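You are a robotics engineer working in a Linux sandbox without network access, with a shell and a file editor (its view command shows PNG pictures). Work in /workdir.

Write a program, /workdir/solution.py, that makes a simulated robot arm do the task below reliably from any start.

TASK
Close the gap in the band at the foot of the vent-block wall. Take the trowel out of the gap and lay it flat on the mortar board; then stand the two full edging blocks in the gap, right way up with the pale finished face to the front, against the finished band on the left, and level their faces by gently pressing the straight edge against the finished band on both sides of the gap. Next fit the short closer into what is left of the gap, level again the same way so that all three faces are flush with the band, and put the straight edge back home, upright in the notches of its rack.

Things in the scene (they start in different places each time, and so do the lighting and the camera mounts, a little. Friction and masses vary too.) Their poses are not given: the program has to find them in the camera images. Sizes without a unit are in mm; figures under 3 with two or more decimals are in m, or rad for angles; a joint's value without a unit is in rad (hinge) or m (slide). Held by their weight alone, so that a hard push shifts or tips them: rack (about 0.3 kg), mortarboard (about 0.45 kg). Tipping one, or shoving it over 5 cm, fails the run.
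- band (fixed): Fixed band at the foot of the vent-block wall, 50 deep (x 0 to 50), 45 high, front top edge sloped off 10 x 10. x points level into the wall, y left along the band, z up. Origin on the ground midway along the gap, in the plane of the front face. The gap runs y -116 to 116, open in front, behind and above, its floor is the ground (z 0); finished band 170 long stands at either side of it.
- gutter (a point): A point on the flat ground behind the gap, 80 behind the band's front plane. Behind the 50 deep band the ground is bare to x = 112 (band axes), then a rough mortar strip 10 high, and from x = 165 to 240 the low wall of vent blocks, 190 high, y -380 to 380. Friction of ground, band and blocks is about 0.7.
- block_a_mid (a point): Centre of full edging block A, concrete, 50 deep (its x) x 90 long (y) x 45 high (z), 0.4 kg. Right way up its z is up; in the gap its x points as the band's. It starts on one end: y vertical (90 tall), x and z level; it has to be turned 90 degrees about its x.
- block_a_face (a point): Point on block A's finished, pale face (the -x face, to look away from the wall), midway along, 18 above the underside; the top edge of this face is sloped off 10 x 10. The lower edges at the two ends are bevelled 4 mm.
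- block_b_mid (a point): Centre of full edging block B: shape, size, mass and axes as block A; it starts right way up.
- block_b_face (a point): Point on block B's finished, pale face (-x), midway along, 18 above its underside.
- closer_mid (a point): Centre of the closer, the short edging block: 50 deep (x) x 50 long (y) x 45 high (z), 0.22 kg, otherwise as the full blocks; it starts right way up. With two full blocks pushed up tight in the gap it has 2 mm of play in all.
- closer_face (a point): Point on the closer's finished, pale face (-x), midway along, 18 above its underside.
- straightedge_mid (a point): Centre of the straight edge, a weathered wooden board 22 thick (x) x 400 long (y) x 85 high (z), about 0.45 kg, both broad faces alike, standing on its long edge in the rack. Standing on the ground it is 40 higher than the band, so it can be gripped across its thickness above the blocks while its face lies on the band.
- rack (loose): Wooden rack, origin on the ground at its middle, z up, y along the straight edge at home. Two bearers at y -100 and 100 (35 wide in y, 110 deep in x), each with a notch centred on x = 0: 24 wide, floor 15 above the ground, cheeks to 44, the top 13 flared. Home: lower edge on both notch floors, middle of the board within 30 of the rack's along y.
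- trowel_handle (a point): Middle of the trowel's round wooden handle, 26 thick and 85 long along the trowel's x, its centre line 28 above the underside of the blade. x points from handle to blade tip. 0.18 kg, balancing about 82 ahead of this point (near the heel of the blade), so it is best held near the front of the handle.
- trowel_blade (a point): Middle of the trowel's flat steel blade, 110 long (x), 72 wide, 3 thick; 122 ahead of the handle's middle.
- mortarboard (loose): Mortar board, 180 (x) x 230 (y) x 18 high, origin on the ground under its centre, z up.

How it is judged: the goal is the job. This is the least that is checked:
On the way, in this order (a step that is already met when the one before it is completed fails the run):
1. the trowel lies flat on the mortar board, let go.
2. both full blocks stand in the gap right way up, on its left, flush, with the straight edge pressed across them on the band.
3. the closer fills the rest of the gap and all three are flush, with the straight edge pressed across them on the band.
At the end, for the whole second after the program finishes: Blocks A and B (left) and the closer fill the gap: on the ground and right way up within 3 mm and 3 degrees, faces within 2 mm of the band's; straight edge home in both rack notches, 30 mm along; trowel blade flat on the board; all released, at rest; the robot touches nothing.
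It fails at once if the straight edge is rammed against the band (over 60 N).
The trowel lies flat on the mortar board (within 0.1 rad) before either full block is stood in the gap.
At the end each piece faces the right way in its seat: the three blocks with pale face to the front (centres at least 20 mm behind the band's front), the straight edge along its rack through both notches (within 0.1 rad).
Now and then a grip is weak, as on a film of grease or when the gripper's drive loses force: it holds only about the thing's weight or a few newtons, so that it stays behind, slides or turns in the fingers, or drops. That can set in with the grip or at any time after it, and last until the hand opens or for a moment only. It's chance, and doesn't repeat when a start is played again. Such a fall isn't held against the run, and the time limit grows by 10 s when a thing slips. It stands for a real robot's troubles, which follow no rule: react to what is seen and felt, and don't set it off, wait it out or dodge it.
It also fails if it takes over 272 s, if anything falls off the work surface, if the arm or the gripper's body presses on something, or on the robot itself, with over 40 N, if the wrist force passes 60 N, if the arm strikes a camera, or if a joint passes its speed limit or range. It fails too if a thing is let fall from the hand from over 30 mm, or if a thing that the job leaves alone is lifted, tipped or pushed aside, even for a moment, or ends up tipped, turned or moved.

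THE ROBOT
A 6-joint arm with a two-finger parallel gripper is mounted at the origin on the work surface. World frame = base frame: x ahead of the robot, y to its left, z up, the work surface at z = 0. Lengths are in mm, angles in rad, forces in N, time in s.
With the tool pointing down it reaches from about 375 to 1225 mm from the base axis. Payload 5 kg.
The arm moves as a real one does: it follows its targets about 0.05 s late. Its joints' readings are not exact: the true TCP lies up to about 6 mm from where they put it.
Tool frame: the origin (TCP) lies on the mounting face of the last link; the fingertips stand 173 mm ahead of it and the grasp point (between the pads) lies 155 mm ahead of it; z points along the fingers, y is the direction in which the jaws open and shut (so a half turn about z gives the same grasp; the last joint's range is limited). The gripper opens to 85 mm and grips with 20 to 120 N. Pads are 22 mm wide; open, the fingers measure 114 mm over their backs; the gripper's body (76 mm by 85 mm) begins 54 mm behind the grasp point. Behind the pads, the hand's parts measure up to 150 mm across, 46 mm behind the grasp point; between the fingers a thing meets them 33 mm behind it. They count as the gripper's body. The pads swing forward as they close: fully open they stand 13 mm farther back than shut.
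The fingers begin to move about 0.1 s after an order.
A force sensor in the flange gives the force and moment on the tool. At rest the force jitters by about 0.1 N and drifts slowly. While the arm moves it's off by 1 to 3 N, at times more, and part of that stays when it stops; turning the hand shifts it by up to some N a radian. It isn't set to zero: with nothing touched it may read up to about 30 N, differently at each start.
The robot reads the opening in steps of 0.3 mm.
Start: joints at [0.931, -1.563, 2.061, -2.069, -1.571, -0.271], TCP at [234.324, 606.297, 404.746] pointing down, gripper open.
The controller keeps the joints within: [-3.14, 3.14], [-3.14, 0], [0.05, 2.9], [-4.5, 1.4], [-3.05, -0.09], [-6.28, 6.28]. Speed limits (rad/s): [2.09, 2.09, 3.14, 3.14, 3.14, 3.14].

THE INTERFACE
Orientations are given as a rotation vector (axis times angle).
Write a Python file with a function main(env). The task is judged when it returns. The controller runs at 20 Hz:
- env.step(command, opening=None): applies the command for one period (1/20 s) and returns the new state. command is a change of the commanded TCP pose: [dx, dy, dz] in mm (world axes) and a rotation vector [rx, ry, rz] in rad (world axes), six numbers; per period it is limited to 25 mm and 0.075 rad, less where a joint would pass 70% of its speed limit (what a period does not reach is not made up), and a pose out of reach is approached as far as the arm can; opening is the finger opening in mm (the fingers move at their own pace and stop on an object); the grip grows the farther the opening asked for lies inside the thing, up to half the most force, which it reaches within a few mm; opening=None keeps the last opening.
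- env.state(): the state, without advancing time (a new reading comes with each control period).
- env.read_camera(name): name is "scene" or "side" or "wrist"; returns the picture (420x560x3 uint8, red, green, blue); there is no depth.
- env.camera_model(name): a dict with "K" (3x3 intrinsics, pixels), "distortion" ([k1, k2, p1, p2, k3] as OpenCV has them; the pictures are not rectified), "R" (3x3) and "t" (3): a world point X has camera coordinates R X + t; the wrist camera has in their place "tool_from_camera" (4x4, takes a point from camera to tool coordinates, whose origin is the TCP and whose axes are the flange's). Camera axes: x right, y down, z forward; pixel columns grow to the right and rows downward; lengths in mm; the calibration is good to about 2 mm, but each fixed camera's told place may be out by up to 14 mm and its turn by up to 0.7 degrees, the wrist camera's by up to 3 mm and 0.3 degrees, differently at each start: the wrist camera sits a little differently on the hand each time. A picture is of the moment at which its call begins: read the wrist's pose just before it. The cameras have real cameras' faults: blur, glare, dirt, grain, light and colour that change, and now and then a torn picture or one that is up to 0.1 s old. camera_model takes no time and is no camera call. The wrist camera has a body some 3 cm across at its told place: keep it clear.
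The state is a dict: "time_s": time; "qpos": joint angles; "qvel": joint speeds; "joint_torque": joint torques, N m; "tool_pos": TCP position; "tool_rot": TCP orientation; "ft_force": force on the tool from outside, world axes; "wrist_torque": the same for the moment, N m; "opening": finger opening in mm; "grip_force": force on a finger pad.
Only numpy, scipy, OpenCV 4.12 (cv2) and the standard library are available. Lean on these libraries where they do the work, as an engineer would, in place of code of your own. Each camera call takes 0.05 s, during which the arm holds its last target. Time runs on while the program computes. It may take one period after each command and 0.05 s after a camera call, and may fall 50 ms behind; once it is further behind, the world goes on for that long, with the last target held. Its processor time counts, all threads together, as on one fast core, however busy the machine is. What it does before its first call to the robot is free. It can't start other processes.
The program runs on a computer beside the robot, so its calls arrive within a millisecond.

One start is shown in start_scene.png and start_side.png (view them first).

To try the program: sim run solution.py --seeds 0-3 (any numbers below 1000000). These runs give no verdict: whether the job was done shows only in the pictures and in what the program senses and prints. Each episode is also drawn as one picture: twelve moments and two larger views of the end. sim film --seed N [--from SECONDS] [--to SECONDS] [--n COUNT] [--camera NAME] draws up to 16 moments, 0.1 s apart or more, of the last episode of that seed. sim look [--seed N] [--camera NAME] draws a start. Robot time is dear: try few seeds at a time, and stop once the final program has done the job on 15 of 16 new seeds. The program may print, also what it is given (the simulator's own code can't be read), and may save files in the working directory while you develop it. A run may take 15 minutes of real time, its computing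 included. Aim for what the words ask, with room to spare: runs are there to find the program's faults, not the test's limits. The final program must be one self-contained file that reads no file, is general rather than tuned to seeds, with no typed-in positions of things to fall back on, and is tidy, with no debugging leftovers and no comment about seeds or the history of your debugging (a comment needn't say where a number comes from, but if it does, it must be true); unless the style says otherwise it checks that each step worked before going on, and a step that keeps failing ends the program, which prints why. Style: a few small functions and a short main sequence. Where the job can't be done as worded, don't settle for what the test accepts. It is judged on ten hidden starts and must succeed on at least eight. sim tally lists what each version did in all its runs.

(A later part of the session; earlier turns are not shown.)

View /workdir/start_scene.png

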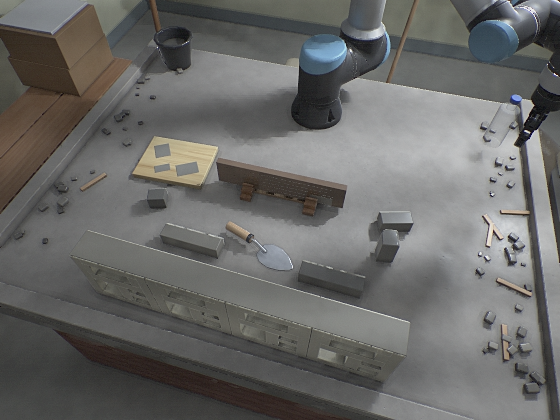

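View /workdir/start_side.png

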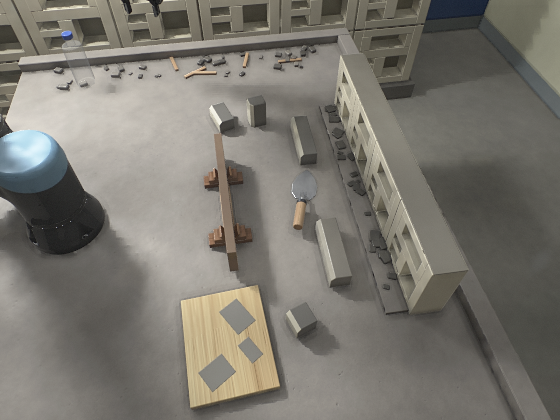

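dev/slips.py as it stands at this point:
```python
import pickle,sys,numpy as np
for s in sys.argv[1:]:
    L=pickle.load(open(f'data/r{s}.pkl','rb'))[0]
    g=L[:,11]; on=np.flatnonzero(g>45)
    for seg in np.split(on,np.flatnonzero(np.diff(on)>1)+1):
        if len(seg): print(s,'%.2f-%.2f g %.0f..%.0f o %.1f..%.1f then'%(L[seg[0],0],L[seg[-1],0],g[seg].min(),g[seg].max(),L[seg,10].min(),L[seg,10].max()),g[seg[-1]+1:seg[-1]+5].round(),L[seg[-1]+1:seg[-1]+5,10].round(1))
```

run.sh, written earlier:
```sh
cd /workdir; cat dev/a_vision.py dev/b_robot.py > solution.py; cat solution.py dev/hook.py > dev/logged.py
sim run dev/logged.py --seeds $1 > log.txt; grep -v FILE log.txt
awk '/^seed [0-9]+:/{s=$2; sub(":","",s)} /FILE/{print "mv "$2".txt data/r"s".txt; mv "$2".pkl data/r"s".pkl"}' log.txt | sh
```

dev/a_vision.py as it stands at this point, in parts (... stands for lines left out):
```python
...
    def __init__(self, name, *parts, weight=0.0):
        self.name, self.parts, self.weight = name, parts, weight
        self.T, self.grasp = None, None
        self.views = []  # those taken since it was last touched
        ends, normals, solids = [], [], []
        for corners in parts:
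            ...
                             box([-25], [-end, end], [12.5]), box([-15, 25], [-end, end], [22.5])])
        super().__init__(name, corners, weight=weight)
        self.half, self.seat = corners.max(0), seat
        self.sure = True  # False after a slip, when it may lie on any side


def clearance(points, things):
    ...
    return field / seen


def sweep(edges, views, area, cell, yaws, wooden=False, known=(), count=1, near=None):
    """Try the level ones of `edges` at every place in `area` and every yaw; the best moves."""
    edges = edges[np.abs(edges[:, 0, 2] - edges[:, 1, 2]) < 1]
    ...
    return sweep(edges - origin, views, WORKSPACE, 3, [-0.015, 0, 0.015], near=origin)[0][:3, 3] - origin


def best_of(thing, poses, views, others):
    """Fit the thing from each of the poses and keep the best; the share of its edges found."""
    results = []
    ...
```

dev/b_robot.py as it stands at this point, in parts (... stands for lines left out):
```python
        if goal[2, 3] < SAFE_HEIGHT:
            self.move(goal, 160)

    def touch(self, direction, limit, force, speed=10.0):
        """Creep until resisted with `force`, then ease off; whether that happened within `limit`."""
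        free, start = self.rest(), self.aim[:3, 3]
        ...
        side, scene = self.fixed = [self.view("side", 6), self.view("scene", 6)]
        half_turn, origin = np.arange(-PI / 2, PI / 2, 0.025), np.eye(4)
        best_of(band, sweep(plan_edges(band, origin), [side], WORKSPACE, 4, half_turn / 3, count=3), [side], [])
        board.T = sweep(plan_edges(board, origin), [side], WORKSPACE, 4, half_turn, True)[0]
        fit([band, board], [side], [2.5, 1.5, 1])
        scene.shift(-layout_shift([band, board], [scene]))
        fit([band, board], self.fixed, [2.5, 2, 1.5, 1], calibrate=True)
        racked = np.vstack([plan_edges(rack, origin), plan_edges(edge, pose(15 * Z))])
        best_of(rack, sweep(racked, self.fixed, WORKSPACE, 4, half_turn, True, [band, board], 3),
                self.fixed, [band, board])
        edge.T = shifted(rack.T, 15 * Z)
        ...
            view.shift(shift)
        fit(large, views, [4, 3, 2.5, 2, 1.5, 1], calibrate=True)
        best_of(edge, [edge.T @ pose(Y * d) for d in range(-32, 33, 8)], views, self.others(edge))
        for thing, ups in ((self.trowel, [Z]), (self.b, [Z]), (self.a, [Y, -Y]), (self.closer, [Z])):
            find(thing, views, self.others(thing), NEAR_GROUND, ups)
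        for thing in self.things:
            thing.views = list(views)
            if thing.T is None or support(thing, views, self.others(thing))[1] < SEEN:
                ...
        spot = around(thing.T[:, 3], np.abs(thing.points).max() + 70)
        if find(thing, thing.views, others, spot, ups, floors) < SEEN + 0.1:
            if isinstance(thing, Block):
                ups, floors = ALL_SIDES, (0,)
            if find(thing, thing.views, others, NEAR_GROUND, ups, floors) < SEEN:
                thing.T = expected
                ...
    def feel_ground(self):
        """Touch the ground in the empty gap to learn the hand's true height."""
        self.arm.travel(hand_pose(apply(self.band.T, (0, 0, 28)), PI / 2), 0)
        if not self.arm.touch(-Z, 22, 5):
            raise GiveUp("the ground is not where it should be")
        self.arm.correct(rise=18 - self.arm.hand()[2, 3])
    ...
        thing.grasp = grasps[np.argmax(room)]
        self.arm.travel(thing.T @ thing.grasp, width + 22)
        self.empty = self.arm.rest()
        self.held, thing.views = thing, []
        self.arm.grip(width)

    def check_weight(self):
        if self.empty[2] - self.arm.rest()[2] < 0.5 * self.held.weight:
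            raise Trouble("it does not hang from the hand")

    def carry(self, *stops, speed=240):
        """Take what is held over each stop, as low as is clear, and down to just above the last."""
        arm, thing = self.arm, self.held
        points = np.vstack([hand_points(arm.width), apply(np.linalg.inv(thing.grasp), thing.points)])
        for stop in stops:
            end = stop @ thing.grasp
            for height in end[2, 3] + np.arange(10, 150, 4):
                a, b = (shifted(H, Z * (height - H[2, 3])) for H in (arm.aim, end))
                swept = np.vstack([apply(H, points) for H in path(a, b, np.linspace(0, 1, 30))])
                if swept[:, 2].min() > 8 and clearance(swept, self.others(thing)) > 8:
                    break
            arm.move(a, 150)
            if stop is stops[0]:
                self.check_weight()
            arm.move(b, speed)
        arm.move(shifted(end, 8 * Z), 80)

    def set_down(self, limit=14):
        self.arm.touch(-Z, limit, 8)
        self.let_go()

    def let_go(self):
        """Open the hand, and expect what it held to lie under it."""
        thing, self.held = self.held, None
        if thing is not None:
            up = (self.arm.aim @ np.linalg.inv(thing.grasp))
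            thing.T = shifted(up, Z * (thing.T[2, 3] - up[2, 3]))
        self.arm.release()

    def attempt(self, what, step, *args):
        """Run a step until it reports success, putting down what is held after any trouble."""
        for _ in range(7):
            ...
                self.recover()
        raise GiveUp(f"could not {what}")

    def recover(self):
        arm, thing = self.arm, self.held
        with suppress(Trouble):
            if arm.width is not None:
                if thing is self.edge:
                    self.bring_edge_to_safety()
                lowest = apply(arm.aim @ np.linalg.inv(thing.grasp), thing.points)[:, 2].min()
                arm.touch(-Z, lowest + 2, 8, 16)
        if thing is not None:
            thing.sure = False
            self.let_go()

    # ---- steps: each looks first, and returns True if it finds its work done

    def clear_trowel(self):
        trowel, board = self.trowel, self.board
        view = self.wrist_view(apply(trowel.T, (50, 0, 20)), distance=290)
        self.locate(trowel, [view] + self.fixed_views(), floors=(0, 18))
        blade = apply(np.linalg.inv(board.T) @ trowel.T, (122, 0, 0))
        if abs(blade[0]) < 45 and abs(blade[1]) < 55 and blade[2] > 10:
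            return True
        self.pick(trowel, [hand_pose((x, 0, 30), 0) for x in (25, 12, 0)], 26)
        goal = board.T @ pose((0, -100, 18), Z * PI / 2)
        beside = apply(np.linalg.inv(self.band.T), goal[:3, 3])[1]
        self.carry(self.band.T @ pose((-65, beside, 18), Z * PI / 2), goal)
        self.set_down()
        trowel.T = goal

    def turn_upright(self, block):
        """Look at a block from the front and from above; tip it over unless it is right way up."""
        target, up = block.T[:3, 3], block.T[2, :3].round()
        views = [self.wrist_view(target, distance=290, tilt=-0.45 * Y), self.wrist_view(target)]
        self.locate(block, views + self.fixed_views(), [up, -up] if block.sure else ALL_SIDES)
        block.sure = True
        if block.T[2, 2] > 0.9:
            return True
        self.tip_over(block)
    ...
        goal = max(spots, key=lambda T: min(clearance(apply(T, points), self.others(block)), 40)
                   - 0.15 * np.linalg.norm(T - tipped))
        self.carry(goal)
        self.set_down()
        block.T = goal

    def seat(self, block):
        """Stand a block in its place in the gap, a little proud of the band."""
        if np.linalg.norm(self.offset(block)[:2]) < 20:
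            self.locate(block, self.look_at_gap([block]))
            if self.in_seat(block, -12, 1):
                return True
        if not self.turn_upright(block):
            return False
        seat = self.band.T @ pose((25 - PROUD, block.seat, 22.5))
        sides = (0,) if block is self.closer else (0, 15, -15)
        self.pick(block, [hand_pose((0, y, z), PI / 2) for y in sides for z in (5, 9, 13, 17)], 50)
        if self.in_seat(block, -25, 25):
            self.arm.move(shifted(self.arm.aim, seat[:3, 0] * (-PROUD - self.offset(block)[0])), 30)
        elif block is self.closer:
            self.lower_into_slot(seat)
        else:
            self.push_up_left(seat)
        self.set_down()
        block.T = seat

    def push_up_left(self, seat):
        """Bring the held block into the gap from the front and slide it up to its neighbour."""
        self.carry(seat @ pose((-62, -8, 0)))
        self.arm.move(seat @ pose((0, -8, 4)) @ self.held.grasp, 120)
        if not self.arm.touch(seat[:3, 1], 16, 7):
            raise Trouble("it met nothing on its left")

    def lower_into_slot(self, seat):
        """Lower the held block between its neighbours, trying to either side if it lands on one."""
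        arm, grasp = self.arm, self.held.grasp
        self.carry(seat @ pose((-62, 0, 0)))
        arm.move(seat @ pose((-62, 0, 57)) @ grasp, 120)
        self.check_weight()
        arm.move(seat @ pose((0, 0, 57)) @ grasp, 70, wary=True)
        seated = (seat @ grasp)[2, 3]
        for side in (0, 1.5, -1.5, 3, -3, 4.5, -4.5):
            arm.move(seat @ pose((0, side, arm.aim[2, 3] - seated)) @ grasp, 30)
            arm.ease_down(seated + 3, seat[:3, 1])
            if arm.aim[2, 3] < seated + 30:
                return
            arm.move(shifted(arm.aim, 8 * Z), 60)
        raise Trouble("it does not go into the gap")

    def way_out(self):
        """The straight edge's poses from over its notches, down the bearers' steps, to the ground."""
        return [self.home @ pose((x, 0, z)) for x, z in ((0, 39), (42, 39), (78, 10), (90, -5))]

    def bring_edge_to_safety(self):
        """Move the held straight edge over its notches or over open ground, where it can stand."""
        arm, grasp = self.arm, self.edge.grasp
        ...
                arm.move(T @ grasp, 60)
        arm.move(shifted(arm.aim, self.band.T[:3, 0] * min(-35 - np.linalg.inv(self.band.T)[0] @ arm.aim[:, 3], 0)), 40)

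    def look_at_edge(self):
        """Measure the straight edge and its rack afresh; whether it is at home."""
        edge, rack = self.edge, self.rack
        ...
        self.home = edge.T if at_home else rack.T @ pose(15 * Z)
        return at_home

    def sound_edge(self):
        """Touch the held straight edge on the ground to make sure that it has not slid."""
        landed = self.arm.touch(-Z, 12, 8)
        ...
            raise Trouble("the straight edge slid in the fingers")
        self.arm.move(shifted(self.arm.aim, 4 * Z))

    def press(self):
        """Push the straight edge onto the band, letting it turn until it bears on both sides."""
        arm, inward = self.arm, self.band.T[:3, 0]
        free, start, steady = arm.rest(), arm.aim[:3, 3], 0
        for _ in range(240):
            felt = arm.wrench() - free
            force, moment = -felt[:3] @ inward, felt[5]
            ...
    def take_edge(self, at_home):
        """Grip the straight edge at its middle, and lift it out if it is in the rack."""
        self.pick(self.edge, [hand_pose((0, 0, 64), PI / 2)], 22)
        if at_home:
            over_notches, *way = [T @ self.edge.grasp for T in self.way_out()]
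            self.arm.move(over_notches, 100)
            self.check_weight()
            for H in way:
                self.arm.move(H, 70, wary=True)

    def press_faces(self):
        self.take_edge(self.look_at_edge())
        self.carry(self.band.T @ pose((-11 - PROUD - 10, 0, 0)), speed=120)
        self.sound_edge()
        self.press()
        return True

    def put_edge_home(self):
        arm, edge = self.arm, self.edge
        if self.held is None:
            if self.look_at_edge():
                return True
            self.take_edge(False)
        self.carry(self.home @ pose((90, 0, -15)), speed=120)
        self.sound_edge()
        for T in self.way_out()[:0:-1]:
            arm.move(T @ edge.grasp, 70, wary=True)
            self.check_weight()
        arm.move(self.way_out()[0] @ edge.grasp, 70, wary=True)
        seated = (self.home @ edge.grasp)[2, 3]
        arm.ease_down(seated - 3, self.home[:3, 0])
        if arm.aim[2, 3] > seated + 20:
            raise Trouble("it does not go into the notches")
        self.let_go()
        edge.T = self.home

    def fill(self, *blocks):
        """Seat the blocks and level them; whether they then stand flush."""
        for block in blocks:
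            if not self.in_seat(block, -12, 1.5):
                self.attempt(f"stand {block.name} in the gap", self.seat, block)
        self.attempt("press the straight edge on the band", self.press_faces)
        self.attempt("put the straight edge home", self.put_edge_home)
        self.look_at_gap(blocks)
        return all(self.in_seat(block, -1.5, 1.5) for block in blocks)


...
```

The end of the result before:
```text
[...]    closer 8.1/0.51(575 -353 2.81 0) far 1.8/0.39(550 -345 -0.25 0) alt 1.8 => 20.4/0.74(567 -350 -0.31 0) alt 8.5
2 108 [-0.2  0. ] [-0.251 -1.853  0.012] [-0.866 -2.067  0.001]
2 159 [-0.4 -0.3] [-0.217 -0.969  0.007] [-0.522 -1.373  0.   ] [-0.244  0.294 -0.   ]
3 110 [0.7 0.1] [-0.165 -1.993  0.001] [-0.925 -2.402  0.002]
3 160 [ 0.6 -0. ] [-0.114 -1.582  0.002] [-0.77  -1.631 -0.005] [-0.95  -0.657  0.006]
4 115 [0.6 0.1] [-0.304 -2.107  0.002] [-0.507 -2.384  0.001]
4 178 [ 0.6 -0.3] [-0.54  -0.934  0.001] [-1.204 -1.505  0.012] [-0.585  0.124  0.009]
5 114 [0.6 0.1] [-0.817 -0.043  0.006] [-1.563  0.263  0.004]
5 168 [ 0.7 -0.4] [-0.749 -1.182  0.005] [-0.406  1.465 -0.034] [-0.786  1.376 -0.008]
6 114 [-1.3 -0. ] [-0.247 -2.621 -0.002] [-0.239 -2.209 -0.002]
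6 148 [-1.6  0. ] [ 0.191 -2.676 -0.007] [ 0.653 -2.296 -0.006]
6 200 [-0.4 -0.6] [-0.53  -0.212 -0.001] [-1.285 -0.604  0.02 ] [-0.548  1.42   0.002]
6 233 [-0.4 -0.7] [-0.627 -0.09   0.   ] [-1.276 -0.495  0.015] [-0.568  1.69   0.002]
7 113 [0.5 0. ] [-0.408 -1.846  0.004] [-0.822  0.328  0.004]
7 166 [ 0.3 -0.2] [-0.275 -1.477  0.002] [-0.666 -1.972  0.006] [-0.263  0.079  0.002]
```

```bash
cd /workdir; python3 - <<'E'
s=open('dev/a_vision.py').read()
def rep(a,b,new):
    global s
    i=s.index(a); j=s.index(b,i) if b else len(s); s=s[:i]+new+s[j:]
rep("def best_of(",None,'''def ranked(thing, poses, views, others):
    """Fit the thing from each of the poses: score, share of edges found and pose, the best first."""
    results = []
    for thing.T in poses:
        fit([thing], views, [2.5, 1.5, 1], others)
        results.append((*support(thing, views, others), thing.T))
    return sorted(results, key=lambda result: -result[0])


def best_of(thing, poses, views, others):
    """Give the thing the best pose that a fit from one of these finds; the share of edges found."""
    _, share, thing.T = ranked(thing, poses, views, others)[0]
    return share


def find(thing, views, others, area, ups=(Z,), floors=(0,)):
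    """Search the area for a thing that rests on one of the floors with one of its axes up."""
    def candidates(area, cell, yaws, count):
        poses = []
        for up, floor in product(ups, floors):
            T = thing.resting(up, floor)
            taller = [other for other in others if other.top() > floor + 1]
            moves = sweep(plan_edges(thing, T), views, area, cell, yaws, taller, count)
            poses += [move @ T for move in moves]
        return [T for T in poses if clearance(apply(T, thing.points), others) > -8]

    expected = [] if thing.T is None else [thing.T]
    results = ranked(thing, expected + candidates(area, 3.5, np.arange(0, 2 * PI, 0.13), 3), views, others)
    places, poses = [], []
    for score, _, T in results:
        if score > results[0][0] - 6 and len(places) < 2 and all(np.linalg.norm(T[:2, 3] - p) > 25 for p in places):
            places.append(T[:2, 3])
            yaw = heading(T[:, 0] if abs(T[2, 0]) < 0.5 else T[:, 1]) + np.r_[-0.07, 0, 0.07]
            spot = around(T[:, 3], np.abs(thing.points).max() + 35)
            poses += [T] + [P for k in range(4) for P in candidates(spot, 2, yaw + k * PI / 2, 1)]
    return best_of(thing, poses, views, others) if poses else 0.0
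''')
s=s.replace("def sweep(edges, views, area, cell, yaws, wooden=False, known=(), count=1, near=None):","def sweep(edges, views, area, cell, yaws, known=(), count=1, wooden=False, near=None):")
s=s.replace("        self.sure = True  # False after a slip, when it may lie on any side\n","").replace("        self.views = []  # those","        self.sure = True  # False after a slip, when it may lie any way up\n        self.views = []  # those")
open('dev/a_vision.py','w').write(s)

s=open('dev/b_robot.py').read()
s=s.replace("half_turn, True)[0]","half_turn, wooden=True)[0]").replace("half_turn, True, [band, board], 3),","half_turn, [band, board], 3, wooden=True),")
s=s.replace('''        for thing, ups in ((self.trowel, [Z]), (self.b, [Z]), (self.a, [Y, -Y]), (self.closer, [Z])):
            find(thing, views, self.others(thing), NEAR_GROUND, ups)
''','''        footprint = Thing("ground under the rack", box([-55, 55], [-117, 117], [-20, 20]))
        footprint.T = rack.T
        for thing, ups in ((self.trowel, [Z]), (self.closer, [Z]), (self.a, [Y, -Y]), (self.b, [Z])):
            find(thing, views, [footprint, *self.others(thing)], NEAR_GROUND, ups)
''')
s=s.replace("ups, floors = ALL_SIDES, (0,)","ups = ALL_SIDES").replace("def touch(self, direction, limit, force, speed=10.0):","def touch(self, direction, limit, force=8, speed=12):")
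rep("    def carry(self","    def attempt(",'''    def carry(self, *stops, speed=240):
        """Take what is held over each stop, as low as is clear, and rest it on the last."""
        arm, thing = self.arm, self.held
        points = np.vstack([hand_points(arm.width), apply(np.linalg.inv(thing.grasp), thing.points)])
        for stop in stops:
            end = stop @ thing.grasp
            for height in end[2, 3] + np.arange(10, 150, 4):
                a, b = (shifted(H, Z * (height - H[2, 3])) for H in (arm.aim, end))
                swept = np.vstack([apply(H, points) for H in path(a, b, np.linspace(0, 1, 30))])
                if swept[:, 2].min() > 8 and clearance(swept, self.others(thing)) > 8:
                    break
            if height > arm.aim[2, 3]:
                arm.move(a, 150)
            if stop is stops[0]:
                self.check_weight()
            arm.move(shifted(b, Z * (arm.aim[2, 3] - height)), speed)
        if not arm.touch(-Z, arm.aim[2, 3] - end[2, 3] + 7) or arm.aim[2, 3] > end[2, 3] + 7:
            raise Trouble("it slid in the fingers")
        thing.grasp = np.linalg.inv(stop) @ arm.aim

    def let_go(self):
        """Open the hand, and expect what it held to lie under it."""
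        thing, self.held = self.held, None
        moved = difference(self.arm.aim @ np.linalg.inv(thing.grasp), thing.T)
        thing.T = shifted(turned(thing.T, moved[5] * Z), (*moved[:2], 0))
        self.arm.release()

''')
rep("    def recover(self","    # ---- steps",'''    def recover(self):
        """Put down whatever is still in the hand, at a place where it can stand."""
        arm, thing = self.arm, self.held
        if thing is None:
            return
        with suppress(Trouble):
            if arm.width is not None:
                arm.move(shifted(arm.aim, self.way_to_free_ground()), 50)
                arm.touch(-Z, apply(arm.aim @ np.linalg.inv(thing.grasp), thing.points)[:, 2].min() + 3)
        thing.sure = False
        self.let_go()

    def way_to_free_ground(self):
        """The level shift that takes what is held off the rack's cheeks, or off the band."""
        hand, band = self.arm.aim[:, 3], self.band.T
        if self.held is self.edge:
            out = (np.linalg.inv(self.home) @ hand)[0]
            if out < 85:
                return self.home[:3, 0] * (-out if out < 12 else 88 - out)
        depth, along, height, _ = np.linalg.inv(band) @ hand
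        over_band = depth > -40 and abs(along) < 150 and height > 60
        return band[:3, 0] * (-43 - depth) * over_band

''')
s=s.replace('''goal)
        self.set_down()
''','''goal)
        self.let_go()
''')
s=s.replace('''        self.locate(block, views + self.fixed_views(), [up, -up] if block.sure else ALL_SIDES)
        block.sure = True
''','''        ups, floors = ([up, -up], [0]) if block.sure else (ALL_SIDES, [0, 45])
        self.locate(block, views + self.fixed_views(), ups, floors)
''')
s=s.replace("        self.held, thing.views = thing, []\n","        self.held, thing.views, thing.sure = thing, [], True\n")
rep("    def seat(self","    def look_at_edge",'''    def seat(self, block):
        """Stand a block in its place in the gap, a little proud of the band."""
        arm = self.arm
        if np.linalg.norm(self.offset(block)[:2]) < 20:
            self.locate(block, self.look_at_gap([block]))
            if block.sure and self.in_seat(block, -12, 1):
                return True
        if not self.turn_upright(block):
            return False
        seat = self.band.T @ pose((25 - PROUD, block.seat, 22.5))
        sides = (0,) if block is self.closer else (0, 15, -15)
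        self.pick(block, [hand_pose((0, y, z), PI / 2) for y in sides for z in (5, 9, 13, 17)], 50)
        if self.in_seat(block, -25, 25):
            arm.move(seat @ pose((0, self.offset(block)[1], 4)) @ block.grasp, 30)
        elif block is self.closer:
            self.lower_into_slot(seat)
        else:
            self.carry(seat @ pose((-62, -8, 0)))
            arm.move(seat @ pose((-62, -8, 4)) @ block.grasp, 60)
            arm.move(seat @ pose((0, -8, 4)) @ block.grasp, 70, wary=True)
        if block is not self.closer and not arm.touch(seat[:3, 1], 16, 7):
            raise Trouble("it met nothing on its left")
        arm.touch(-Z, arm.aim[2, 3] - (seat @ block.grasp)[2, 3] + 3)
        self.let_go()
        block.T = seat

    def lower_into_slot(self, seat):
        """Lower the held block between its neighbours, trying to either side if it lands on one."""
        arm, block = self.arm, self.held
        self.carry(seat @ pose((-62, 0, 0)))
        arm.move(seat @ pose((-62, 0, 53)) @ block.grasp, 120)
        self.check_weight()
        arm.move(seat @ pose((0, 0, 53)) @ block.grasp, 70, wary=True)
        seated = (seat @ block.grasp)[2, 3]
        for side in (0, 2, -2, 4, -4):
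            arm.move(seat @ pose((0, side, arm.aim[2, 3] - seated)) @ block.grasp, 30)
            arm.ease_down(seated + 2, seat[:3, 1])
            if arm.aim[2, 3] < seated + 30:
                return
            arm.move(shifted(arm.aim, 8 * Z), 60)
        self.a.sure = False
        raise Trouble("it does not go into the gap")

    def over_rack(self, out, up):
        """The hand's pose that holds the straight edge so far out of, and above, its home."""
        return self.home @ pose((out, 0, up)) @ self.edge.grasp

''')
s=s.replace('''        arm = self.arm
        if np.linalg.norm(self.offset(block)[:2]) < 20:''','''        arm = self.arm
        if block is self.closer and not self.a.sure:
            self.attempt("push block A up to the left again", self.seat, self.a)
        if np.linalg.norm(self.offset(block)[:2]) < 20:''')
rep("    def sound_edge","    def press(self","")
s=s.replace('''        arm, inward = self.arm, self.band.T[:3, 0]
''','''        arm, inward = self.arm, self.band.T[:3, 0]
        arm.move(shifted(arm.aim, 4 * Z), 60)
''')
rep("        if at_home:\n            over_n","    def fill(",'''        if at_home:
            self.arm.move(self.over_rack(0, 39), 100)
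            self.check_weight()
            self.arm.move(self.over_rack(42, 39), 70, wary=True)
            down_the_steps = (self.over_rack(88, -3) - self.arm.aim)[:3, 3]
            length = np.linalg.norm(down_the_steps)
            if self.arm.touch(down_the_steps / length, length, 5, 20):
                raise Trouble("it came down on the rack")

    def press_faces(self):
        self.take_edge(self.look_at_edge())
        self.carry(self.band.T @ pose((-11 - PROUD - 10, 0, 0)), speed=120)
        self.press()
        return True

    def put_edge_home(self):
        arm = self.arm
        if self.held is None:
            if self.look_at_edge():
                return True
            self.take_edge(False)
        self.carry(self.home @ pose((90, 0, -15)), speed=120)
        arm.move(self.over_rack(88, -3), 80)
        self.check_weight()
        arm.move(self.over_rack(42, 39), 70, wary=True)
        self.check_weight()
        arm.move(self.over_rack(0, 39), 70, wary=True)
        seated = self.over_rack(0, 0)[2, 3]
        arm.ease_down(seated - 3, self.home[:3, 0])
        if arm.aim[2, 3] > seated + 20:
            raise Trouble("it does not go into the notches")
        self.let_go()
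        self.edge.T = self.home

''')
s=s.replace("self.in_seat(block, -1.5, 1.5)","self.in_seat(block, -2, 1.7)").replace("if not self.in_seat(block, -12, 1.5):","if not self.in_seat(block, -12, 1.7):")
s=s.replace("self.arm.touch(-Z, 22, 5)","self.arm.touch(-Z, 22, 5, 10)")
open('dev/b_robot.py','w').write(s)
E
cat > dev/brief.sh <<'E'
for s in $@; do echo "== $s"; python3 dev/slips.py $s | grep -v "then \[0. 0. 0"; grep -E "EXC|Error" data/r$s.txt | cut -c1-150; grep locate data/r$s.txt | sed -E 's/.*from [0-9.]+ (trowel|block|closer) ?([AB]?).* score ([-0-9.]+) share ([0-9.]+) next ([-0-9.]+).*/\1\2 \3>\5(\4)/; s/block//' | tr '\n' ' '; echo; tail -1 data/r$s.txt | cut -d'|' -f2-; done
E
sh dev/run.sh 0 | grep -v drawn; sh dev/run.sh 8-11 | grep -v drawn; sh dev/brief.sh 0 8 9 10 11
```

```text
seed 0: ran (183.97 s, 9.62 s of it while the program computed)
  peaks (forces smoothed over 0.04 s; joint_speed as a share of its limit): {'wrist_N': 22.17, 'joint_speed': 0.47}
  printed:
     26.6 s  done: lay the trowel on the board
     51.6 s  done: turn block A right way up
     72.0 s  done: stand block B in the gap
     88.5 s  done: stand block A in the gap
    107.0 s  done: press the straight edge on the band
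    121.3 s  done: put the straight edge home
    123.2 s  done: level the two full blocks
    146.1 s  done: stand closer in the gap
    164.8 s  done: press the straight edge on the band
    179.1 s  done: put the straight edge home
    181.1 s  done: level all three blocks
1 run
seed 8: ran (206.84 s, 14.84 s of it while the program computed)
  peaks (forces smoothed over 0.04 s; joint_speed as a share of its limit): {'wrist_N': 22.37, 'joint_speed': 0.46}
  printed:
     28.6 s  done: lay the trowel on the board
     53.8 s  done: turn block A right way up
     69.2 s  stand block B in the gap: it met nothing on its left
     84.5 s  done: stand block B in the gap
     92.0 s  stand block A in the gap: it slipped out of the fingers
    111.6 s  done: stand block A in the gap
    130.8 s  done: press the straight edge on the band
    145.4 s  done: put the straight edge home
    147.3 s  done: level the two full blocks
    169.0 s  done: stand closer in the gap
    187.9 s  done: press the straight edge on the band
    202.6 s  done: put the straight edge home
    204.5 s  done: level all three blocks
seed 9: ran (195.15 s, 11.6 s of it while the program computed)
  peaks (forces smoothed over 0.04 s; joint_speed as a share of its limit): {'wrist_N': 20.34, 'joint_speed': 0.46}
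  printed:
     16.9 s  lay the trowel on the board: it slipped out of the fingers
     32.8 s  done: lay the trowel on the board
     58.2 s  done: turn block A right way up
     77.3 s  done: stand block B in the gap
     98.3 s  done: stand block A in the gap
    117.4 s  done: press the straight edge on the band
    131.9 s  done: put the straight edge home
    133.9 s  done: level the two full blocks
    157.2 s  done: stand closer in the gap
    176.1 s  done: press the straight edge on the band
    190.6 s  done: put the straight edge home
    192.8 s  done: level all three blocks
seed 10: ran (194.17 s, 12.53 s of it while the program computed)
  peaks (forces smoothed over 0.04 s; joint_speed as a share of its limit): {'wrist_N': 22.08, 'joint_speed': 0.46}
  printed:
     27.1 s  done: lay the trowel on the board
     51.9 s  done: turn block A right way up
     70.3 s  done: stand block B in the gap
     91.7 s  done: stand block A in the gap
    110.2 s  done: press the straight edge on the band
    124.4 s  done: put the straight edge home
    126.4 s  done: level the two full blocks
    134.0 s  stand closer in the gap: it does not hang from the hand
    156.3 s  done: stand closer in the gap
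    174.9 s  done: press the straight edge on the band
    189.1 s  done: put the straight edge home
    191.1 s  done: level all three blocks
seed 11: ran (193.15 s, 10.95 s of it while the program computed)
  peaks (forces smoothed over 0.04 s; joint_speed as a share of its limit): {'wrist_N': 23.47, 'joint_speed': 0.48}
  printed:
     26.5 s  done: lay the trowel on the board
     51.9 s  done: turn block A right way up
     77.5 s  done: stand block B in the gap
     98.5 s  done: stand block A in the gap
    116.8 s  done: press the straight edge on the band
    130.8 s  done: put the straight edge home
    132.7 s  done: level the two full blocks
    155.9 s  done: stand closer in the gap
    174.2 s  done: press the straight edge on the band
    188.1 s  done: put the straight edge home
    190.1 s  done: level all three blocks
4 run
== 0
trowel 23.5>6.1(0.65) trowel 8.0>3.9(0.51) A 27.4>17.4(0.69) A 14.7>11.8(0.72) B 21.9>12.7(0.56) B 11.9>7.7(0.72) A 29.1>20.7(0.72) A 11.8>6.8(0.65) closer 18.6>15.4(0.60) closer 6.4>4.7(0.60) 
 block B [-0.049 -0.021 -0.015] 0.68 | block A [-0.16  -2.335 -0.001] 0.68 | closer [ 0.536 -0.324 -0.006] 0.76
== 8
8 60.23-60.63 g 46..63 o 49.0..49.2 then [45. 45. 45. 45.] [49.2 49.2 49.2 49.2]
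8 68.68-70.03 g 45..50 o 49.2..49.2 then [45. 45. 45. 45.] [49.2 49.2 49.2 49.2]
8 91.38-91.60 g 48..64 o 49.0..49.2 then [22. 20. 18. 15.] [49.8 49.8 49.8 49.8]
trowel 46.3>19.6(0.62) trowel 13.6>2.6(0.55) A 40.7>25.5(0.64) A 29.8>14.7(0.69) B 40.9>20.5(0.64) B 15.0>7.0(0.68) B 38.5>16.3(0.66) B 18.1>10.4(0.76) A 59.1>27.8(0.69) A 29.3>14.6(0.69) A 17.2>10.5(0.72) closer 36.9>17.6(0.60) closer 10.1>6.9(0.81) 
 block B [-0.814 -1.287 -0.001] 0.71 | block A [-0.441 -0.886  0.003] 0.69 | closer [-0.249  0.232  0.005] 0.76
== 9
9 16.29-16.39 g 59..59 o 24.2..24.2 then [7. 6. 6. 6.] [25.6 25.6 25.6 25.6]
trowel 40.2>14.7(0.62) trowel 14.8>7.4(0.65) trowel 7.8>3.2(0.46) A 45.1>20.8(0.67) A 28.0>9.5(0.63) B 48.7>22.5(0.69) B 17.6>10.0(0.72) A 57.0>18.6(0.63) A 20.4>11.9(0.76) closer 30.5>18.6(0.57) closer 9.3>5.2(0.68) 
 block B [-0.149 -0.833 -0.009] 0.79 | block A [-0.013 -0.619  0.002] 0.82 | closer [-0.559  0.105 -0.003] 0.68
== 10
10 133.37-133.58 g 61..64 o 49.0..49.0 then [22. 17. 16. 15.] [49.8 49.8 49.8 49.8]
10 142.57-146.64 g 62..65 o 49.0..49.0 then [28. 15. 69. 69.] [49.5 49.8 48.7 48.7]
trowel 37.2>-0.1(0.54) trowel 12.5>0.4(0.52) A 41.4>24.7(0.69) A 26.0>11.6(0.64) B 49.5>23.8(0.60) B 16.9>9.9(0.71) A 49.6>21.4(0.62) A 15.0>7.7(0.66) closer 31.4>18.0(0.55) closer 19.0>13.4(0.58) closer 11.1>4.1(0.84) 
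 block B [-0.589 -1.512 -0.01 ] 0.71 | block A [-0.68  -1.421  0.002] 0.60 | closer [-0.505 -0.613  0.003] 0.76
== 11
trowel 42.0>-2.9(0.57) trowel 9.9>4.1(0.48) A 45.8>24.9(0.62) A 33.5>20.1(0.73) B 43.7>23.3(0.67) B 18.4>12.5(0.79) A 66.3>38.5(0.72) A 17.2>11.8(0.72) closer 29.9>17.9(0.52) closer 10.2>6.9(0.80) 
 block B [-0.354 -1.65   0.001] 0.84 | block A [-0.095 -1.144  0.002] 0.77 | closer [-0.045 -0.034  0.006] 0.80
```

View /workdir/pics/film_26_0.png

```bash
cd /workdir; ls -t pics | head -5; tail -n +10 data/r11.txt | cut -c1-120; sim tally
```

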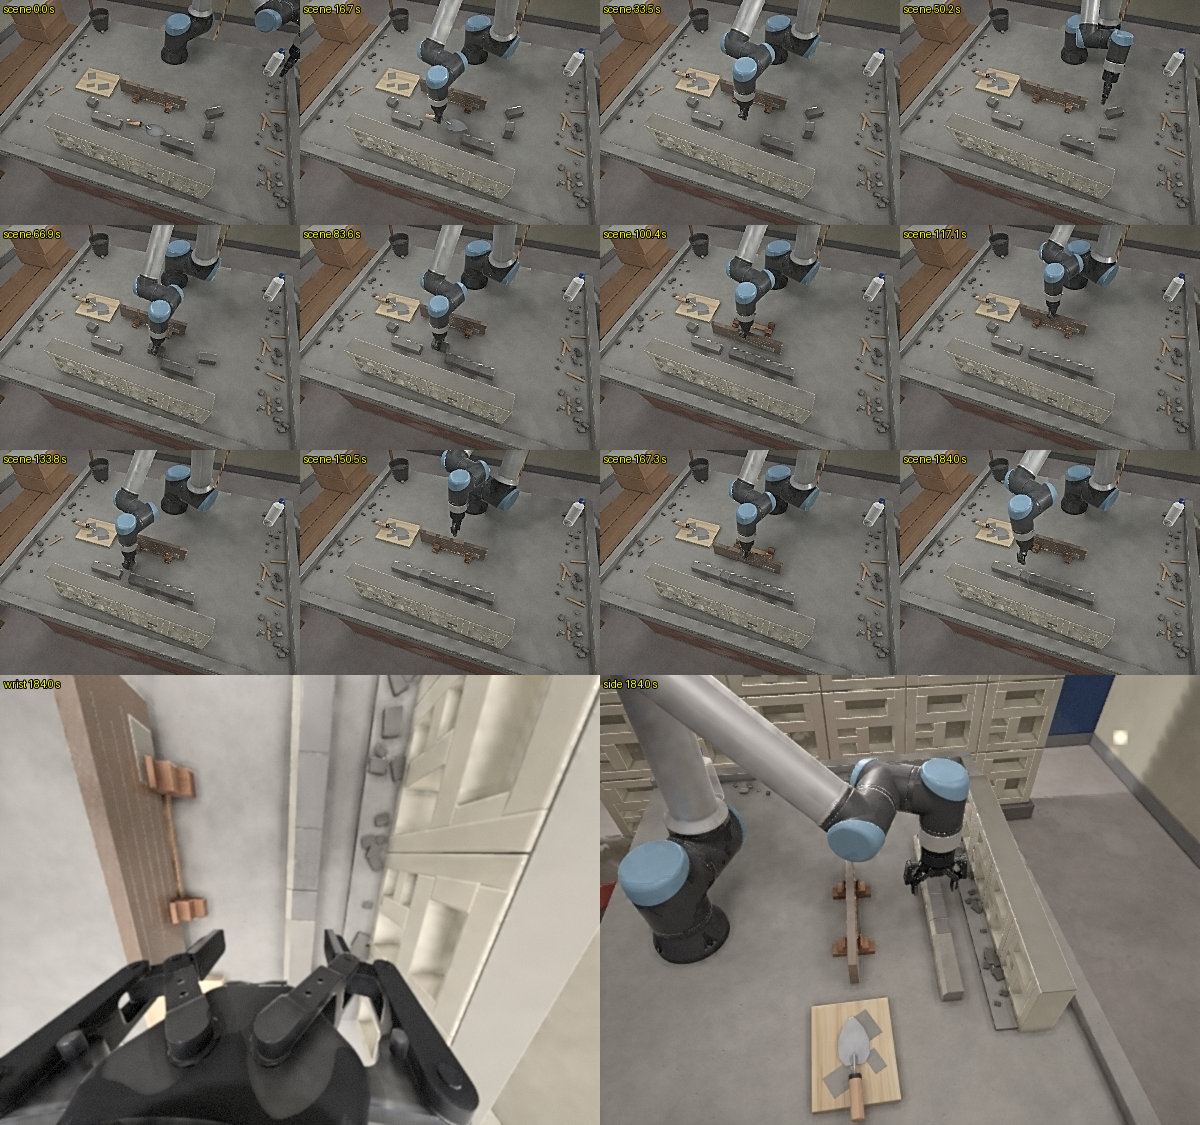

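```text
film_30_11.png
film_30_10.png
film_30_9.png
film_30_8.png
film_26_0.png
  13.8 locate from 12.7 trowel [591.4 -82.3   0. ] yaw 1.279 up [0. 0. 1.] score 42.0 share 0.57 next -2.9
  15.9 grip from 15.5 24.2 F 59 d [-0.15  0.17  1.56  0.16  0.07  0.01] band-frame [-26.2 -49.5  30. ] yaw -0.299
  24.8 touch from 20.9 [-0. -0. -1.] True band-frame [-227.2 -453.7   47.5] yaw 0.057
  28.3 locate from 27.0 trowel [ 403.5 -492.    18. ] yaw 1.649 up [0. 0. 1.] score 9.9 share 0.48 next 4.1
  33.1 touch from 31.6 [-0. -0. -1.] True band-frame [ 0.  -0.  17.1] yaw -0.007
  33.1 feel_ground from 28.3 0.8787687994709472
  37.5 locate from 37.0 block A [578.1 316.   45. ] yaw 0.295 up [0. 1. 0.] score 45.8 share 0.62 next 24.9
  39.9 grip from 39.5 49.2 F 62 d [ 0.02 -0.43  2.3   0.4   0.03  0.01] band-frame [-42.4 319.8  73.2] yaw 0.289
  48.3 touch from 43.1 [-0. -0. -1.] True band-frame [-11.7 411.6  28.7] yaw 0.288
  52.7 locate from 52.5 block A [619.1 374.9  22.5] yaw 0.297 up [0. 0. 1.] score 33.5 share 0.73 next 20.1 off [-27.8  
  56.3 locate from 55.9 block B [434.8 358.3  22.5] yaw -0.420 up [0. 0. 1.] score 43.7 share 0.67 next 23.3
  58.6 grip from 58.2 49.2 F 63 d [-0.09 -0.23  4.74  0.03  0.11  0.  ] band-frame [-186.8  368.5   27.8] yaw -0.427
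  72.1 touch from 62.5 [-0. -0. -1.] True band-frame [-42.9  63.   27.8] yaw 0.000
  75.0 touch from 73.9 [-0.  1.  0.] True band-frame [18.8 70.5 31.4] yaw -0.000
  75.7 touch from 75.0 [-0. -0. -1.] True band-frame [19.1 70.5 27.7] yaw -0.000
  78.1 look_at_gap from 76.1 [624.1 -10.    0. ] yaw 0.008 up [0. 0. 1.] | block B [-4.595  0.    -0.001] 0.79
  78.2 locate from 78.1 block B [643.9  61.2  22.5] yaw 0.007 up [0. 0. 1.] score 18.4 share 0.79 next 12.5 off [-4.594 
  82.2 locate from 81.6 block A [619.1 374.9  22.5] yaw 0.297 up [0. 0. 1.] score 66.3 share 0.72 next 38.5 off [-27.086
  84.4 grip from 84.0 49.0 F 64 d [-0.18  0.59  3.63  0.    0.08 -0.  ] band-frame [ -1.8 384.9  27.8] yaw 0.289
  93.1 touch from 88.2 [-0. -0. -1.] True band-frame [-42.8 -27.1  28. ] yaw 0.000
  96.0 touch from 94.9 [-0.  1.  0.] True band-frame [ 18.8 -19.   31.7] yaw -0.000
  96.8 touch from 96.0 [-0. -0. -1.] True band-frame [ 19.2 -19.   27.9] yaw -0.000
  99.1 look_at_gap from 97.2 [623.9  -8.6   0. ] yaw 0.002 up [0. 0. 1.] | block A [-4.589 -1.053  0.004] 0.69
  99.3 locate from 99.1 block A [644.4 -27.   22.5] yaw 0.008 up [0. 0. 1.] score 17.2 share 0.72 next 11.8 off [-4.588 
 102.4 look_at_edge from 99.3 True [441.3 -10.5  15. ] yaw -0.001 up [0. 0. 1.] rack [444.4 -15.1   0. ] yaw 0.020 up [0
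 104.3 grip from 103.9 21.5 F 59 d [-0.19  0.06  1.17  0.04 -0.03  0.07] band-frame [-182.5   -1.5   79.1] yaw -0.003
 109.7 touch from 106.3 [ 0.7 -0.  -0.7] False band-frame [-94.9  -1.6  75.6] yaw -0.003
 112.2 touch from 110.9 [-0. -0. -1.] True band-frame [-27.1   0.   63.6] yaw -0.000
 116.8 press from 112.2 band-frame [-30.2   0.1  67.3] yaw 0.003
 119.3 touch from 118.1 [-0. -0. -1.] True band-frame [-92.7  -1.7  63.8] yaw -0.003
 127.8 ease_down from 122.8 band-frame [-182.8   -1.5   78.9] yaw -0.003
 131.5 look_at_edge from 128.2 True [442.1 -10.5  15. ] yaw -0.002 up [0. 0. 1.] rack [445.2 -15.3   0. ] yaw 0.002 up [
 133.3 look_at_gap from 131.5 [623.9  -7.8   0. ] yaw 0.004 up [0. 0. 1.] | block B [-0.414 -2.351  0.002] 0.83 | block 
 137.4 locate from 136.9 closer [ 555.2 -338.5   22.5] yaw 0.302 up [0. 0. 1.] score 29.9 share 0.52 next 17.9
 139.5 grip from 139.1 49.2 F 63 d [ 0.43 -0.13  4.46 -0.05 -0.05  0.01] band-frame [ -69.7 -330.7   27.8] yaw 0.298
 144.7 touch from 141.9 [-0. -0. -1.] True band-frame [-42.9 -90.1  28. ] yaw -0.000
 153.5 ease_down from 147.3 band-frame [ 18.9 -91.3  29.7] yaw -0.000
 154.1 touch from 153.5 [-0. -0. -1.] True band-frame [ 19.2 -91.4  27.9] yaw -0.000
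 156.5 look_at_gap from 154.5 [624.1  -9.1   0. ] yaw 0.003 up [0. 0. 1.] | closer [-5.135 -0.59   0.001] 0.82
 156.6 locate from 156.5 closer [644.2 -99.6  22.5] yaw 0.007 up [0. 0. 1.] score 10.2 share 0.80 next 6.9 off [-5.142 -
 159.8 look_at_edge from 156.6 True [442.1 -10.4  15. ] yaw -0.002 up [0. 0. 1.] rack [445.9 -15.3   0. ] yaw 0.001 up [
 161.7 grip from 161.3 21.5 F 59 d [-1.36  0.41  2.23  0.1   0.31  0.07] band-frame [-182.    -0.7   79. ] yaw -0.005
 167.0 touch from 163.7 [ 0.7 -0.  -0.7] False band-frame [-94.8  -1.   76. ] yaw -0.005
 169.6 touch from 168.2 [-0. -0. -1.] True band-frame [-26.9  -0.   63.7] yaw 0.000
 174.2 press from 169.6 band-frame [-30.3   0.2  67.2] yaw 0.003
 176.7 touch from 175.5 [-0. -0. -1.] True band-frame [-91.9  -1.2  63.8] yaw -0.005
 185.1 ease_down from 180.2 band-frame [-182.1   -0.7   79.1] yaw -0.005
 188.9 look_at_edge from 185.5 True [442.6 -10.4  15. ] yaw -0.002 up [0. 0. 1.] rack [445.1 -16.    0. ] yaw 0.017 up [
 190.8 look_at_gap from 188.9 [623.9  -8.7   0. ] yaw 0.004 up [0. 0. 1.] | block B [-0.354 -1.65   0.001] 0.84 | block 
version 1, dev/p0.py: 2 runs, on seeds 0-1; peak wrist force 0 N, highest fall 0 mm
version 2, dev/p1.py: 2 runs, on seeds 0-1; peak wrist force 2 N, highest fall 0 mm
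version 3, dev/p2.py: 1 runs, on seeds 0; peak wrist force 2 N, highest fall 0 mm
version 4, dev/p3.py: 12 runs, on seeds 0-11; peak wrist force 2 N, highest fall 0 mm
version 5, dev/logged.py: 1 runs, on seeds 1; peak wrist force 21 N, highest fall 0 mm
version 6, dev/logged.py: 3 runs, on seeds 2-4; peak wrist force 25 N, highest fall 8 mm
version 7, dev/logged.py: 4 runs, on seeds 0,5-7; peak wrist force 45 N, highest fall 0 mm
version 8, dev/logged.py: 5 runs, on seeds 0,8-11; peak wrist force 24 N, highest fall 0 mm
The program as it stands hasn't run.
```

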